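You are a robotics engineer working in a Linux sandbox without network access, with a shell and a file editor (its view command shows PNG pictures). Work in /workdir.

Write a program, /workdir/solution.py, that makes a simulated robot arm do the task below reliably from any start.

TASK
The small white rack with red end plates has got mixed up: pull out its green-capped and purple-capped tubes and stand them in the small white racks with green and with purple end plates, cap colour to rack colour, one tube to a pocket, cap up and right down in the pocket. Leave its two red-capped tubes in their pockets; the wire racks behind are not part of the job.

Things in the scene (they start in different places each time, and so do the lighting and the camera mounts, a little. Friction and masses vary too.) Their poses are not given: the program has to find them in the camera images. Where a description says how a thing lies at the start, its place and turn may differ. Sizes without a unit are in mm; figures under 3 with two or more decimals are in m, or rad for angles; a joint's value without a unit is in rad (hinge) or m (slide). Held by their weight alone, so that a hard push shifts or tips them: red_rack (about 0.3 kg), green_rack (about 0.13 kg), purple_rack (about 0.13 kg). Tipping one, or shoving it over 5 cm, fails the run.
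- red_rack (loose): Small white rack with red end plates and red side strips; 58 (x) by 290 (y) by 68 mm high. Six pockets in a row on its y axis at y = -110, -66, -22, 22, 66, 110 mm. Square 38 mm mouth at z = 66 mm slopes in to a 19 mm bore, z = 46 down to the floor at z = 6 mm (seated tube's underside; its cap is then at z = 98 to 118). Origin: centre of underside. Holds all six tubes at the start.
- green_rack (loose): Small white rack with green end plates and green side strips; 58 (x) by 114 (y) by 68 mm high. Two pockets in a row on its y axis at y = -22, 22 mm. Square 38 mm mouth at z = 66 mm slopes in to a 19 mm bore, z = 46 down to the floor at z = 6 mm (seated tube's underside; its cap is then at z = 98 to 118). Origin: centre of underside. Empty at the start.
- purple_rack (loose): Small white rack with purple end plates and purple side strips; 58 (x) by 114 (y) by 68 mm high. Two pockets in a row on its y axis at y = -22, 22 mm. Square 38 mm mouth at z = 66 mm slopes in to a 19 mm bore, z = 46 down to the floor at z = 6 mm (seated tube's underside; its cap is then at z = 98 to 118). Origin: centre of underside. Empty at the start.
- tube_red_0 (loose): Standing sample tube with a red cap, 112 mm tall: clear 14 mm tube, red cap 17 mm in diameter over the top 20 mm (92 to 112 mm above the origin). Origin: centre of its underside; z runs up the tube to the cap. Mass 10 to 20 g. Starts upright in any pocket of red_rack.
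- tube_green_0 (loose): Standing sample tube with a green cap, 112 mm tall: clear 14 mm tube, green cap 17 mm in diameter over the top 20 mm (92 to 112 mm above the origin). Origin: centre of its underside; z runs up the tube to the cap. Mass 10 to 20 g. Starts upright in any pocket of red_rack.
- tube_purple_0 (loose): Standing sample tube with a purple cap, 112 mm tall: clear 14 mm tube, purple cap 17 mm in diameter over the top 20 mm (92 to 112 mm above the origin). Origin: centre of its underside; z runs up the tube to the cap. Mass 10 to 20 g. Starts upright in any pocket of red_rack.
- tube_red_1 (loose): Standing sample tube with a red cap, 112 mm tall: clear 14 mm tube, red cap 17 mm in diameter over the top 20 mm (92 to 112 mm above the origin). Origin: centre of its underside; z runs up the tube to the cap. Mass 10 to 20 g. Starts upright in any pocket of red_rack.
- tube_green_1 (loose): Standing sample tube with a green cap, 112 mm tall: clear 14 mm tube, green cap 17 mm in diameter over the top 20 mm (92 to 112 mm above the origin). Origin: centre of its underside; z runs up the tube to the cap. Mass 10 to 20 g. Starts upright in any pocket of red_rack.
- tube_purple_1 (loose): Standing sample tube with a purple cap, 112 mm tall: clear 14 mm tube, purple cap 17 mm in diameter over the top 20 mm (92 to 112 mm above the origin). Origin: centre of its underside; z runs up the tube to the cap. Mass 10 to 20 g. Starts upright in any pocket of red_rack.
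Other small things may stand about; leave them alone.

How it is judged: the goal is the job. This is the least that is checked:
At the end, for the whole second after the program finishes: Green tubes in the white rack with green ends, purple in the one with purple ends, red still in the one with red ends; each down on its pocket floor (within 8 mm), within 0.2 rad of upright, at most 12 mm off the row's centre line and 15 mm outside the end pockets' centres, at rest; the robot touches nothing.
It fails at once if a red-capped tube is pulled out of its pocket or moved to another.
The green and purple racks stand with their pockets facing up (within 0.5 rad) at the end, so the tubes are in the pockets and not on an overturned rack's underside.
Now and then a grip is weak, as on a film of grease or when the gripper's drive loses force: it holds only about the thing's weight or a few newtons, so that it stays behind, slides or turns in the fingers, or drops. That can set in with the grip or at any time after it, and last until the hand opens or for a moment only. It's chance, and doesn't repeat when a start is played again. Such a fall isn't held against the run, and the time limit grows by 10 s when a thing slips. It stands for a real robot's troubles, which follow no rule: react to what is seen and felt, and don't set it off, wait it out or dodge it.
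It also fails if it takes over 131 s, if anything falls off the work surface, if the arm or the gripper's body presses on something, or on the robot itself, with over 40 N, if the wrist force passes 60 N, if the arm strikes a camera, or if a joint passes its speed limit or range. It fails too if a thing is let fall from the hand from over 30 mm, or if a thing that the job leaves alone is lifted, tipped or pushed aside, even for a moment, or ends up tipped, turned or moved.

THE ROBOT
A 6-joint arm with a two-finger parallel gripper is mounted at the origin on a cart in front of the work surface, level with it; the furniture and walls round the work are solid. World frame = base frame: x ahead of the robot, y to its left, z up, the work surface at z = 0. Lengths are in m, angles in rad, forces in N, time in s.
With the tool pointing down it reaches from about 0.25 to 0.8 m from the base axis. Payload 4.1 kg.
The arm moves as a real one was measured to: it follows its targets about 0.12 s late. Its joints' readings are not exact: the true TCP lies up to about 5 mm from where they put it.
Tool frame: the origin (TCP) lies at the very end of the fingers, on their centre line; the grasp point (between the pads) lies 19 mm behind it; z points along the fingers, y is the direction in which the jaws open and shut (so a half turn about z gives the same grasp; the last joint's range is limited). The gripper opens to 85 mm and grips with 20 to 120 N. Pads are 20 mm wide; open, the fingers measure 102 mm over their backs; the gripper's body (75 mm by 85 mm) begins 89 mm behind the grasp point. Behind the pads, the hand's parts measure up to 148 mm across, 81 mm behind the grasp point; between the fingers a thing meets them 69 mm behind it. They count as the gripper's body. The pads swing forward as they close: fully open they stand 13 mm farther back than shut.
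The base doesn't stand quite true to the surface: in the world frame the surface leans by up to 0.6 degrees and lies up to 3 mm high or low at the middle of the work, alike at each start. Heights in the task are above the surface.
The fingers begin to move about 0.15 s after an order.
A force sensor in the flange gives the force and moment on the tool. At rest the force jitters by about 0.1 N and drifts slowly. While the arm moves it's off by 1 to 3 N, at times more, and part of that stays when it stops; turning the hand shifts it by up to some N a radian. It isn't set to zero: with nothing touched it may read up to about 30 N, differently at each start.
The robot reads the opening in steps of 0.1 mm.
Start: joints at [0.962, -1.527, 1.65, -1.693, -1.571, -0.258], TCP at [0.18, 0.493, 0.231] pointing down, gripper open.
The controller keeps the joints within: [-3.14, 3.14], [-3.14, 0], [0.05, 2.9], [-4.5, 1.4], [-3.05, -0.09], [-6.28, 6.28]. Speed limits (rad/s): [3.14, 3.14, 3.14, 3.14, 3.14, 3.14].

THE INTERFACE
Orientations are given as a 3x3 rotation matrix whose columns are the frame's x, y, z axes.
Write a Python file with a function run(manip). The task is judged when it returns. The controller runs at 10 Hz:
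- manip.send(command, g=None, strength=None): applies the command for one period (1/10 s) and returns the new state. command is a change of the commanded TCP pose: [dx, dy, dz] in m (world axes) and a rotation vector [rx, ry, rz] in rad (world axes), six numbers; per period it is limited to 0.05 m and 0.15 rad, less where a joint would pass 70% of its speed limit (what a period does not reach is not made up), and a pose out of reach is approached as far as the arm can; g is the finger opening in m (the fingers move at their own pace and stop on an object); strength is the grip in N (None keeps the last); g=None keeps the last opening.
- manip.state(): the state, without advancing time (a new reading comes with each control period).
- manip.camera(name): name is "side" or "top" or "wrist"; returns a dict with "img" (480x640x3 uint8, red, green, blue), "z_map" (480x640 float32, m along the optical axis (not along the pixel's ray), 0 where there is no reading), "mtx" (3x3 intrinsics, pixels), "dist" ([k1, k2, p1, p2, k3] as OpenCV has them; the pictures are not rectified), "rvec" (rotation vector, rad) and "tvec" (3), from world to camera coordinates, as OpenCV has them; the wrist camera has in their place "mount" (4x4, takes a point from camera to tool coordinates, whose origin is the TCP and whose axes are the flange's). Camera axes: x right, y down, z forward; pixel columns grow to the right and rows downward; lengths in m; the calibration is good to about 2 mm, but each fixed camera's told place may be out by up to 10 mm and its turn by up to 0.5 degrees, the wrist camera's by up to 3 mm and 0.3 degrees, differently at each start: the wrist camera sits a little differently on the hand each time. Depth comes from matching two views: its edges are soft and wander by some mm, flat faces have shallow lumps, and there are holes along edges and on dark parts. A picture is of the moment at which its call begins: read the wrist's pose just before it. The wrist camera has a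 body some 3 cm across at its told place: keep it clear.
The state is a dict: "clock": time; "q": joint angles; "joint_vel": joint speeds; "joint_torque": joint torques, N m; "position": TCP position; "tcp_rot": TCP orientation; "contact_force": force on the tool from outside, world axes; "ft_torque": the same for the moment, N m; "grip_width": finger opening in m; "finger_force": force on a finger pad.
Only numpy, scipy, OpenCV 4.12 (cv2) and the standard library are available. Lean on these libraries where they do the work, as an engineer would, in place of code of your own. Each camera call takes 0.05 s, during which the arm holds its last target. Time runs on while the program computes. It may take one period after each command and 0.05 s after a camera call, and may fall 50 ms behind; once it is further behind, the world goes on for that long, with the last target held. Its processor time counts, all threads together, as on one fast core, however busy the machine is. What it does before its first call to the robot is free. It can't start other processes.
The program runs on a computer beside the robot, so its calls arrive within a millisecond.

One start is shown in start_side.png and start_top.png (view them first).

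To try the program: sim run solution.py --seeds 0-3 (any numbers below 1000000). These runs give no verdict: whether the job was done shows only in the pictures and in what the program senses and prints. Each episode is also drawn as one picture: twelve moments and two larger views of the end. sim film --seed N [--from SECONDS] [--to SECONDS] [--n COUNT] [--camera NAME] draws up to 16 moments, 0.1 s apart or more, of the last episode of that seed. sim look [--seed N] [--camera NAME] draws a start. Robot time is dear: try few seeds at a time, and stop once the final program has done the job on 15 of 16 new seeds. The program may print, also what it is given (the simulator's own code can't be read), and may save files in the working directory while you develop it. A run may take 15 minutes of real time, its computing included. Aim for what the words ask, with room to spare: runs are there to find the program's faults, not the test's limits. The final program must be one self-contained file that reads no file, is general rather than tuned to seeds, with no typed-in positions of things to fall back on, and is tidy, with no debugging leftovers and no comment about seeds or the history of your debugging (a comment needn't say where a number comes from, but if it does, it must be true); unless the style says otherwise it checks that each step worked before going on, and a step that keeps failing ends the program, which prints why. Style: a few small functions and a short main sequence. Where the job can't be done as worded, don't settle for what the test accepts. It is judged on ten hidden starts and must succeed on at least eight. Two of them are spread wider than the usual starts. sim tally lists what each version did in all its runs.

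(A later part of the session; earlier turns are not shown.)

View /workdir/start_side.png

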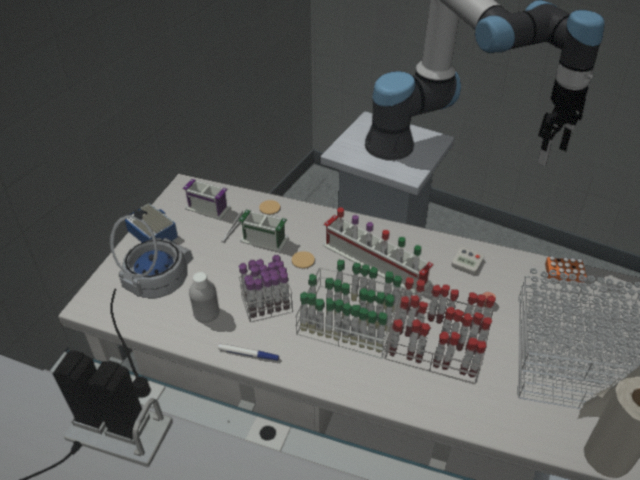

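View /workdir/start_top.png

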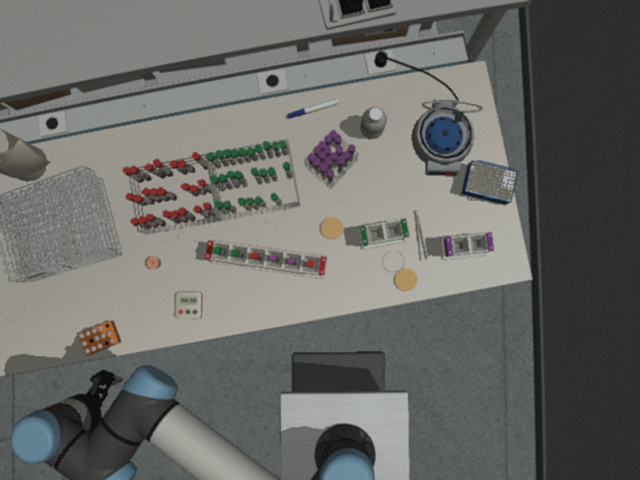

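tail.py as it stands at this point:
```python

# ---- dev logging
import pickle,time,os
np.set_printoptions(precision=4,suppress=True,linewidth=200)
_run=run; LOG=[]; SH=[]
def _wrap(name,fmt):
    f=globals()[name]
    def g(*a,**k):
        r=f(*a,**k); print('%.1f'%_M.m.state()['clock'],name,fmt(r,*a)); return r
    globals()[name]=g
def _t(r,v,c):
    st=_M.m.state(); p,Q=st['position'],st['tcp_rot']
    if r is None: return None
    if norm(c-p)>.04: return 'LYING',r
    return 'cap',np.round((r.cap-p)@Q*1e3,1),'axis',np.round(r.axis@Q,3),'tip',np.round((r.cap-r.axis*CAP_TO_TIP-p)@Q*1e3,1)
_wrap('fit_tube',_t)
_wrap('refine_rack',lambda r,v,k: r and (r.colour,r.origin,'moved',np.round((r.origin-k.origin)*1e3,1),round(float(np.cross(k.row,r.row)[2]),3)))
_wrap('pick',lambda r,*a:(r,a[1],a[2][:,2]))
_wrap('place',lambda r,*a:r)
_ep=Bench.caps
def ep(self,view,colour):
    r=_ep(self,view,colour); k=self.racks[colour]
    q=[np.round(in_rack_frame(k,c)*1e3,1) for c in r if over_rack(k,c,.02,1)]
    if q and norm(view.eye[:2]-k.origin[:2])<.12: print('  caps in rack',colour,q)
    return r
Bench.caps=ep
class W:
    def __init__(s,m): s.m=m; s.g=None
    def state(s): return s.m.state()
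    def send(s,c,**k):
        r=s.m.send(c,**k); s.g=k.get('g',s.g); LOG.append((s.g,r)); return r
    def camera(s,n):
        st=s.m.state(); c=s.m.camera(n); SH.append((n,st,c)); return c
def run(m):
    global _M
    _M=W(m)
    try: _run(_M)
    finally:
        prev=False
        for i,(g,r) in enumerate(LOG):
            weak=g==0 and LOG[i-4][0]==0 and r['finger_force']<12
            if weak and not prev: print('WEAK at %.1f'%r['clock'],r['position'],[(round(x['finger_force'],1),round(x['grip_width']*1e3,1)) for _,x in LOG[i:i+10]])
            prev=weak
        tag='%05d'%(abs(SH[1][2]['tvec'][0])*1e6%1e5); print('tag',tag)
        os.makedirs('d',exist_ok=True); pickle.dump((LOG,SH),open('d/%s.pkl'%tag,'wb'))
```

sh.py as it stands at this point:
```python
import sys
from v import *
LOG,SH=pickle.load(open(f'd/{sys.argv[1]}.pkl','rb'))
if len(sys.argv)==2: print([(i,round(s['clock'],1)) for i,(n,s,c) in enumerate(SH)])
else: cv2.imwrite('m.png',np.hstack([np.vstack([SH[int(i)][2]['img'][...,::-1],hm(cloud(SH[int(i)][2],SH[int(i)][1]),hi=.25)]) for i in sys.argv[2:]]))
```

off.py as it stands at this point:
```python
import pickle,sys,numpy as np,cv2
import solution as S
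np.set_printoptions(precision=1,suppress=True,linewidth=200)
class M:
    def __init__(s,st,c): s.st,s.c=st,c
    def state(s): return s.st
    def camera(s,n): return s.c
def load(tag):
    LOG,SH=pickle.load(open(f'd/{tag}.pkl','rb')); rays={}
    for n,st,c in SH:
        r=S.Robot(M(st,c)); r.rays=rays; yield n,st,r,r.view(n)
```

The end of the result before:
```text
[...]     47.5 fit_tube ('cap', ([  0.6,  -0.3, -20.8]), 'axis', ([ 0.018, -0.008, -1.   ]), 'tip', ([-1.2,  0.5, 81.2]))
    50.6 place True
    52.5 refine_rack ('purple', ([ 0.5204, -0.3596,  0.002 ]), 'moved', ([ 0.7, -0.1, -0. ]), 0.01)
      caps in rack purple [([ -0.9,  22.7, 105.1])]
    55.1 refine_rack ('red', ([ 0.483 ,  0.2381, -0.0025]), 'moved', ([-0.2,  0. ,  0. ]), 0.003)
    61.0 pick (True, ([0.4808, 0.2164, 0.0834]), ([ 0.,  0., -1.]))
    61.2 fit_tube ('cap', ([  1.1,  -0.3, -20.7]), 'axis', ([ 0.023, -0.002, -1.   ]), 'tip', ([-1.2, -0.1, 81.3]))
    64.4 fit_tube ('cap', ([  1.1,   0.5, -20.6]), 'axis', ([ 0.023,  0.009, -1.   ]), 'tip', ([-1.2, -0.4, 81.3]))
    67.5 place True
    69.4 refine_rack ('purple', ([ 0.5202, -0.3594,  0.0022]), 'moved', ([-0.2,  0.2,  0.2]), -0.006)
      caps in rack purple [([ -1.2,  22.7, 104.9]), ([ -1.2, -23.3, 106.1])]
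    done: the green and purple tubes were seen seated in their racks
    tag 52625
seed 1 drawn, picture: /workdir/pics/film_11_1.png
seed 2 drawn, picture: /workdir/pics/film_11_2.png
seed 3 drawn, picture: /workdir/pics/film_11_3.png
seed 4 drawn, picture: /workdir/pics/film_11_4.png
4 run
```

View /workdir/pics/film_11_4.png

```bash
cd /workdir; rm -f d/*; python3 - <<'E'
s=open('tail.py').read()
s=s.replace("pickle.dump((LOG,SH),open('d/%s.pkl'%tag,'wb'))","pickle.dump((LOG,[(n,st,dict(c,img=cv2.imencode('.jpg',c['img'],[1,97])[1],z_map=cv2.imencode('.png',(np.minimum(c['z_map'],3)*2e4).astype('u2'))[1])) for n,st,c in SH]),open('d/%s.pkl'%tag,'wb'))")
open('tail.py','w').write(s)
open('v.py','a').write('''
def ld(tag):
    LOG,SH=pickle.load(open(f'd/{tag}.pkl','rb'))
    return LOG,[(n,st,dict(c,img=cv2.imdecode(c['img'],1),z_map=(cv2.imdecode(c['z_map'],-1)/2e4).astype('f4'))) for n,st,c in SH]
''')
for f,a,b in [('sh.py',"pickle.load(open(f'd/{sys.argv[1]}.pkl','rb'))","ld(sys.argv[1])"),('off.py',"pickle.load(open(f'd/{tag}.pkl','rb'))","__import__('v').ld(tag)")]:
    t=open(f).read().replace(a,b); open(f,'w').write(t)
E
cat > drop.py <<'E'

# ---- dev: force one drop during the first carry, stop once that rack is full
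_send=W.send; D=dict(n=0,on=False,done=False,p0=None,frac=None,placed=0)
_aim=aim
def aim(robot,bench,colour,pocket,h):
    if not D['done'] and D['p0'] is None:
        D['p0']=robot.pose[0].copy(); D['L']=norm((pocket-D['p0'])[:2]); D['frac']=np.random.default_rng(int(D['p0'][0]*1e6)).uniform(.05,.95)
    return _aim(robot,bench,colour,pocket,h)
def send(s,c,**k):
    st=s.m.state()
    if D['p0'] is not None and not D['done'] and norm((st['position']-D['p0'])[:2])>D['frac']*D['L']-.04:
        D['n']+=1; k['g']=.021
        if D['n']==1: print('DROP',st['clock'],D['frac'],st['position'])
        if D['n']>=3: D['done']=True
    return _send(s,c,**k)
W.send=send
_sc=sort_colour
def sort_colour(robot,bench,colour):
    if not D['done']: _sc(robot,bench,colour)
E
sed -i "s/^_run=run;/_run=run;/" tail.py
cat solution.py tail.py drop.py > dbg2.py; sim run dbg2.py --seeds 10-13 | sed 's/array//g'
```

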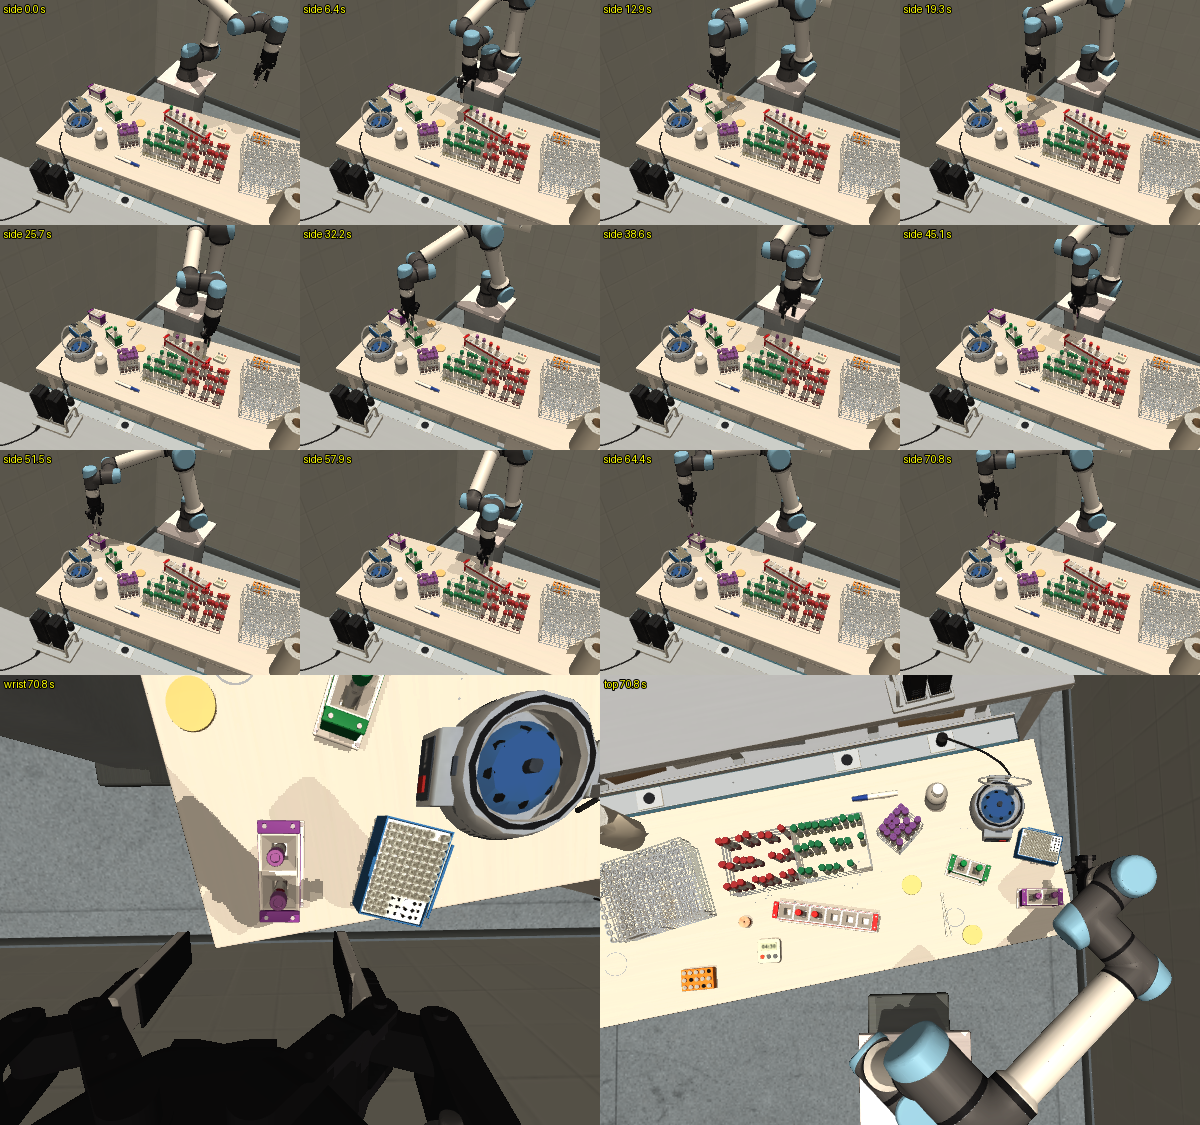

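```text
seed 10: ran (43.01 s, 1.36 s of it while the program computed)
  peaks (forces smoothed over 0.04 s; joint_speed as a share of its limit): {'wrist_N': 1.85, 'joint_speed': 0.43}
  printed:
    3.3 refine_rack ('green', ([ 0.5769, -0.0978,  0.0009]), 'moved', ([-1.6, -5.4,  0.3]), 0.034)
    4.7 refine_rack ('red', ([ 0.4947,  0.1179, -0.0009]), 'moved', ([-4.2, -6.4,  2.1]), 0.03)
    10.8 pick (True, ([0.4796, 0.01  , 0.088 ]), ([ 0.,  0., -1.]))
    11.0 fit_tube ('cap', ([  0.6,  -0.4, -20.7]), 'axis', ([ 0.015, -0.007, -1.   ]), 'tip', ([-1. ,  0.2, 81.2]))
    DROP 11.1583 0.34111839103705627 [0.4854 0.0045 0.2199]
    12.7 place False
    12.7 s: a green tube slipped
    14.0 refine_rack ('green', ([ 0.576 , -0.0984,  0.0009]), 'moved', ([-0.9, -0.6,  0. ]), -0.009)
    16.2 fit_tube ('LYING', Tube(cap=([0.6349, 0.01  , 0.0078]), axis=([ 0.8724,  0.4887, -0.0033])))
    17.4 refine_rack ('red', ([ 0.4924,  0.118 , -0.001 ]), 'moved', ([-2.3,  0.1, -0.2]), -0.015)
    18.6 fit_tube ('LYING', Tube(cap=([0.6351, 0.0104, 0.0082]), axis=([0.87  , 0.493 , 0.0039])))
    25.2 pick (True, ([0.5071, 0.2258, 0.0849]), ([ 0.,  0., -1.]))
    25.3 fit_tube ('cap', ([  0.5,   0.1, -20.9]), 'axis', ([ 0.016,  0.006, -1.   ]), 'tip', ([-1.2, -0.5, 81.1]))
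    27.2 fit_tube ('cap', ([  0.6,  -0.4, -20.7]), 'axis', ([ 0.015, -0.004, -1.   ]), 'tip', ([-0.9,  0. , 81.3]))
    30.3 place True
    32.2 refine_rack ('green', ([ 0.5766, -0.098 ,  0.0008]), 'moved', ([ 0.5,  0.5, -0.1]), 0.018)
      caps in rack green [([ -1.1,  22.1, 107.6])]
      caps in rack green [([ -1.2,  23.6, 107.3])]
    34.4 fit_tube ('LYING', Tube(cap=([0.6351, 0.0095, 0.0084]), axis=([0.8805, 0.474 , 0.0088])))
    35.6 refine_rack ('red', ([ 0.4923,  0.118 , -0.0011]), 'moved', ([-0.1, -0. , -0. ]), -0.004)
    36.9 fit_tube ('LYING', Tube(cap=([0.635 , 0.0099, 0.0081]), axis=([0.8747, 0.4847, 0.0042])))
    39.1 fit_tube ('LYING', Tube(cap=([0.6351, 0.0096, 0.008 ]), axis=([ 0.8771,  0.4803, -0.0007])))
      caps in rack green [([ -1.2,  23.2, 107.5])]
    41.5 fit_tube ('LYING', Tube(cap=([0.6351, 0.0094, 0.0082]), axis=([0.8795, 0.4758, 0.004 ])))
    stopped: the hand can't get at the green tube at [0.635 0.012 0.004]
    WEAK at 11.6 [ 0.5501 -0.0583  0.2179] [(0.0, 21.0), (0.0, 15.1), (0.0, 0.8), (0.0, 0.0), (0.0, 0.0), (0.0, 0.0), (0.0, 0.0), (0.0, 0.0), (0.0, 0.0), (0.0, 0.0)]
    WEAK at 12.0 [ 0.5694 -0.0774  0.2171] [(0.0, 0.0), (0.0, 0.0), (0.0, 0.0), (0.0, 0.0), (0.0, 0.0), (0.0, 0.0), (0.0, 0.0), (0.0, 0.0), (0.0, 6.0), (0.0, 20.9)]
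    tag 38857
seed 11: ran (52.38 s, 1.77 s of it while the program computed)
  peaks (forces smoothed over 0.04 s; joint_speed as a share of its limit): {'wrist_N': 2.01, 'joint_speed': 0.4}
  printed:
    3.9 refine_rack ('green', ([ 0.577 , -0.2636,  0.0013]), 'moved', ([10.6,  1.9,  4. ]), -0.021)
    5.6 refine_rack ('red', ([ 0.4932,  0.0513, -0.0009]), 'moved', ([10.2, -1.7,  0.8]), 0.003)
    10.8 pick (False, ([0.4872, 0.0301, 0.086 ]), ([ 0.,  0., -1.]))
    10.8 s: a green tube slipped
    19.0 pick (True, ([0.4878, 0.03  , 0.086 ]), ([ 0.,  0., -1.]))
    19.2 fit_tube ('cap', ([  0.6,   0.2, -20.8]), 'axis', ([ 0.012,  0.001, -1.   ]), 'tip', ([-0.6,  0.1, 81.2]))
    DROP 20.075 0.5991500695800642 [ 0.5408 -0.1183  0.2188]
    21.0 place False
    21.0 s: a green tube slipped
    22.2 refine_rack ('green', ([ 0.577 , -0.2634,  0.0013]), 'moved', ([-0.1,  0.3, -0. ]), -0.019)
    24.4 fit_tube ('LYING', Tube(cap=([ 0.4952, -0.2767,  0.0097]), axis=([-0.2823, -0.959 ,  0.0254])))
    26.2 refine_rack ('red', ([ 0.4934,  0.0513, -0.001 ]), 'moved', ([ 0.3, -0. , -0.1]), 0.001)
    32.1 pick (True, ([0.5109, 0.1588, 0.0865]), ([ 0.,  0., -1.]))
    32.2 fit_tube ('cap', ([  0.6,   0.4, -20.9]), 'axis', ([ 0.011,  0.003, -1.   ]), 'tip', ([-0.5,  0. , 81.1]))
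    34.6 fit_tube ('cap', ([  0.8,   0.2, -20.8]), 'axis', ([ 0.013,  0.007, -1.   ]), 'tip', ([-0.6, -0.5, 81.2]))
    37.7 place True
    39.6 refine_rack ('green', ([ 0.5774, -0.2636,  0.0014]), 'moved', ([ 0.4, -0.2,  0.1]), -0.004)
      caps in rack green [([ -0.1,  21.3, 109. ])]
      caps in rack green [([  0.6,  23. , 108.9])]
      caps in rack green [([  2. ,  23.3, 108.8])]
    41.9 fit_tube ('LYING', Tube(cap=([ 0.495 , -0.2768,  0.0096]), axis=([-0.2839, -0.9586,  0.0235])))
    43.6 refine_rack ('red', ([ 0.4938,  0.0514, -0.001 ]), 'moved', ([ 0.3,  0.1, -0. ]), 0.001)
      caps in rack green [([  1.3,  23.9, 108.7])]
    46.2 fit_tube ('LYING', Tube(cap=([ 0.4948, -0.2765,  0.0096]), axis=([-0.2861, -0.9579,  0.0237])))
      caps in rack green [([  1.2,  23.9, 108.7])]
    48.7 fit_tube ('LYING', Tube(cap=([ 0.495 , -0.2765,  0.0094]), axis=([-0.2829, -0.9589,  0.0202])))
      caps in rack green [([  0.3,  23.6, 109.1])]
      caps in rack green [([  1.3,  23.7, 108.7])]
    50.8 fit_tube ('LYING', Tube(cap=([ 0.4951, -0.2766,  0.0092]), axis=([-0.2811, -0.9595,  0.0171])))
    stopped: the hand can't get at the green tube at [ 0.495 -0.277  0.007]
    WEAK at 10.0 [0.4872 0.0302 0.0864] [(3.5, 17.1), (0.7, 17.3), (1.1, 17.3), (1.1, 17.3), (1.2, 17.3), (1.2, 17.3), (1.2, 17.3), (1.2, 17.3), (1.2, 17.3), (1.2, 17.3)]
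    WEAK at 20.5 [ 0.5746 -0.2146  0.2178] [(0.0, 21.0), (0.0, 15.1), (0.0, 0.8), (0.0, 0.0), (0.0, 0.0), (0.0, 0.0), (0.0, 0.0), (0.0, 6.0), (0.0, 20.9), (0.0, 35.9)]
    WEAK at 20.9 [ 0.5846 -0.2432  0.2175] [(0.0, 0.0), (0.0, 0.0), (0.0, 0.0), (0.0, 6.0), (0.0, 20.9), (0.0, 35.9), (0.0, 38.0), (0.0, 38.0), (0.0, 44.0), (0.0, 58.9)]
    tag 38308
seed 12: ran (58.98 s, 0.98 s of it while the program computed)
  peaks (forces smoothed over 0.04 s; joint_speed as a share of its limit): {'wrist_N': 2.6, 'joint_speed': 0.35}
  printed:
    3.5 refine_rack ('green', ([ 0.6364, -0.1176,  0.005 ]), 'moved', ([-3.2, -4.5,  4.7]), 0.044)
    5.7 refine_rack ('red', ([0.3853, 0.3118, 0.0018]), 'moved', ([-5.5, -7.5,  3.7]), 0.019)
    11.7 pick (True, ([0.3766, 0.246 , 0.0883]), ([ 0.,  0., -1.]))
    11.8 fit_tube ('cap', ([  0.7,   1. , -20.9]), 'axis', ([ 0.018,  0.017, -1.   ]), 'tip', ([-1.2, -0.8, 81.1]))
    DROP 12.5833 0.2871970331419709 [0.4427 0.1619 0.2203]
    13.5 place False
    13.5 s: a green tube slipped
    14.9 refine_rack ('green', ([ 0.6367, -0.1177,  0.005 ]), 'moved', ([ 0.3, -0.1, -0. ]), -0.002)
    16.9 fit_tube ('LYING', Tube(cap=([ 0.5545, -0.029 ,  0.0122]), axis=([ 0.4255, -0.9048,  0.0177])))
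    24.4 pick (True, ([ 0.5516, -0.0227,  0.0141]), ([-0.2477,  0.5267, -0.8132]))
    24.5 fit_tube ('cap', ([-6.1,  0.3, -3.9]), 'axis', ([-0.793, -0.003, -0.61 ]), 'tip', ([74.8,  0.6, 58.3]))
    27.3 fit_tube ('cap', ([-5. ,  0.5, -3.2]), 'axis', ([-0.799, -0.001, -0.602]), 'tip', ([76.5,  0.5, 58.1]))
    30.4 place True
    33.2 refine_rack ('green', ([ 0.636 , -0.1174,  0.005 ]), 'moved', ([-0.7,  0.3, -0. ]), 0.001)
      caps in rack green [([  0.4,  23.4, 107.4])]
    36.1 refine_rack ('red', ([0.3851, 0.3117, 0.0017]), 'moved', ([-0.2, -0. , -0.1]), -0.006)
    41.4 pick (False, ([0.3869, 0.3337, 0.0893]), ([ 0.,  0., -1.]))
    41.4 s: a green tube slipped
    49.5 pick (True, ([0.3867, 0.3339, 0.0891]), ([ 0.,  0., -1.]))
    49.6 fit_tube ('cap', ([  0.9,   1. , -20.8]), 'axis', ([ 0.021,  0.021, -1.   ]), 'tip', ([-1.2, -1.1, 81.1]))
    52.5 fit_tube ('cap', ([  0.7,   0.8, -20.7]), 'axis', ([ 0.018,  0.015, -1.   ]), 'tip', ([-1.1, -0.8, 81.3]))
    55.6 place True
    57.5 refine_rack ('green', ([ 0.6366, -0.1178,  0.0051]), 'moved', ([ 0.6, -0.3,  0.1]), 0.004)
      caps in rack green [([ -1.3,  22.1, 107. ]), ([  0.2, -22.4, 108.5])]
    done: the green and purple tubes were seen seated in their racks
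    WEAK at 13.0 [0.5189 0.0642 0.2208] [(0.0, 21.0), (0.0, 15.1), (0.0, 0.8), (0.0, 0.0), (0.0, 0.0), (0.0, 0.0), (0.0, 0.0), (0.0, 6.0), (0.0, 20.9), (0.0, 35.9)]
    WEAK at 13.4 [ 0.5762 -0.0106  0.2206] [(0.0, 0.0), (0.0, 0.0), (0.0, 0.0), (0.0, 6.0), (0.0, 20.9), (0.0, 35.9), (0.0, 38.0), (0.0, 38.0), (0.0, 44.0), (0.0, 58.9)]
    WEAK at 40.5 [0.3869 0.3337 0.0897] [(0.8, 17.3), (0.5, 17.3), (0.8, 17.3), (0.9, 17.3), (0.9, 17.3), (0.9, 17.3), (0.9, 17.3), (0.9, 17.3), (0.9, 17.3), (0.9, 17.3)]
    tag 28428
seed 13: ran (41.99 s, 0.84 s of it while the program computed)
  peaks (forces smoothed over 0.04 s; joint_speed as a share of its limit): {'wrist_N': 2.06, 'joint_speed': 0.35}
  printed:
    2.9 refine_rack ('green', ([ 0.563 , -0.0293,  0.0038]), 'moved', ([-11.3,  -3.4,  -2.7]), 0.04)
    4.2 refine_rack ('red', ([0.4432, 0.1407, 0.0026]), 'moved', ([-12.4,  -5.4,  -0.3]), 0.021)
    10.0 pick (True, ([0.4398, 0.1196, 0.089 ]), ([ 0.,  0., -1.]))
    10.2 fit_tube ('cap', ([ -0. ,   1.2, -20.3]), 'axis', ([ 0.01 ,  0.022, -1.   ]), 'tip', ([-1. , -1. , 81.7]))
    DROP 10.7583 0.6708895727461032 [0.505  0.057  0.2205]
    12.2 place False
    12.2 s: a green tube slipped
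    13.5 refine_rack ('green', ([ 0.5624, -0.0292,  0.0038]), 'moved', ([-0.6,  0. , -0.1]), -0.007)
    16.0 fit_tube ('LYING', Tube(cap=([ 0.7735, -0.0584,  0.012 ]), axis=([0.9723, 0.2336, 0.0056])))
    17.8 refine_rack ('red', ([0.4419, 0.141 , 0.0027]), 'moved', ([-1.3,  0.3,  0.1]), -0.014)
    23.8 pick (True, ([0.4507, 0.2495, 0.0894]), ([ 0.,  0., -1.]))
    23.8 fit_tube ('cap', ([  0.6,   0.7, -20.5]), 'axis', ([ 0.012,  0.01 , -1.   ]), 'tip', ([-0.7, -0.3, 81.5]))
    25.6 fit_tube ('cap', ([  0.5,   0.7, -20.3]), 'axis', ([ 0.014,  0.012, -1.   ]), 'tip', ([-1. , -0.5, 81.6]))
    28.6 place True
    30.6 refine_rack ('green', ([ 0.5622, -0.029 ,  0.0038]), 'moved', ([-0.3,  0.2,  0. ]), -0.0)
      caps in rack green [([  0. ,  21.7, 108.7])]
      caps in rack green [([  0.3,  23.7, 109.1])]
    33.1 fit_tube ('LYING', Tube(cap=([ 0.7733, -0.0581,  0.0119]), axis=([0.9704, 0.2416, 0.0027])))
    35.0 refine_rack ('red', ([0.443 , 0.1408, 0.0026]), 'moved', ([ 1.2, -0.2, -0.1]), 0.013)
      caps in rack green [([  0.5,  22.1, 107.7])]
    37.7 fit_tube ('LYING', Tube(cap=([ 0.7734, -0.0581,  0.0122]), axis=([0.9707, 0.24  , 0.0084])))
      caps in rack green [([ -0.3,  23.3, 108.7])]
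    40.5 fit_tube ('LYING', Tube(cap=([ 0.7734, -0.0582,  0.0117]), axis=([0.9707, 0.2404, 0.0013])))
    stopped: the hand can't get at the green tube at [ 0.776 -0.058  0.007]
    WEAK at 11.2 [ 0.5675 -0.0042  0.2204] [(0.0, 21.0), (0.0, 15.1), (0.0, 0.8), (0.0, 0.0), (0.0, 0.0), (0.0, 0.0), (0.0, 0.0), (0.0, 0.0), (0.0, 0.0), (0.0, 0.0)]
    WEAK at 11.6 [ 0.5729 -0.0094  0.2205] [(0.0, 0.0), (0.0, 0.0), (0.0, 0.0), (0.0, 0.0), (0.0, 0.0), (0.0, 0.0), (0.0, 0.0), (0.0, 6.0), (0.0, 20.9), (0.0, 35.9)]
    tag 63108
seed 10 drawn, picture: /workdir/pics/film_15_10.png
seed 11 drawn, picture: /workdir/pics/film_15_11.png
seed 12 drawn, picture: /workdir/pics/film_15_12.png
seed 13 drawn, picture: /workdir/pics/film_15_13.png
4 run
```

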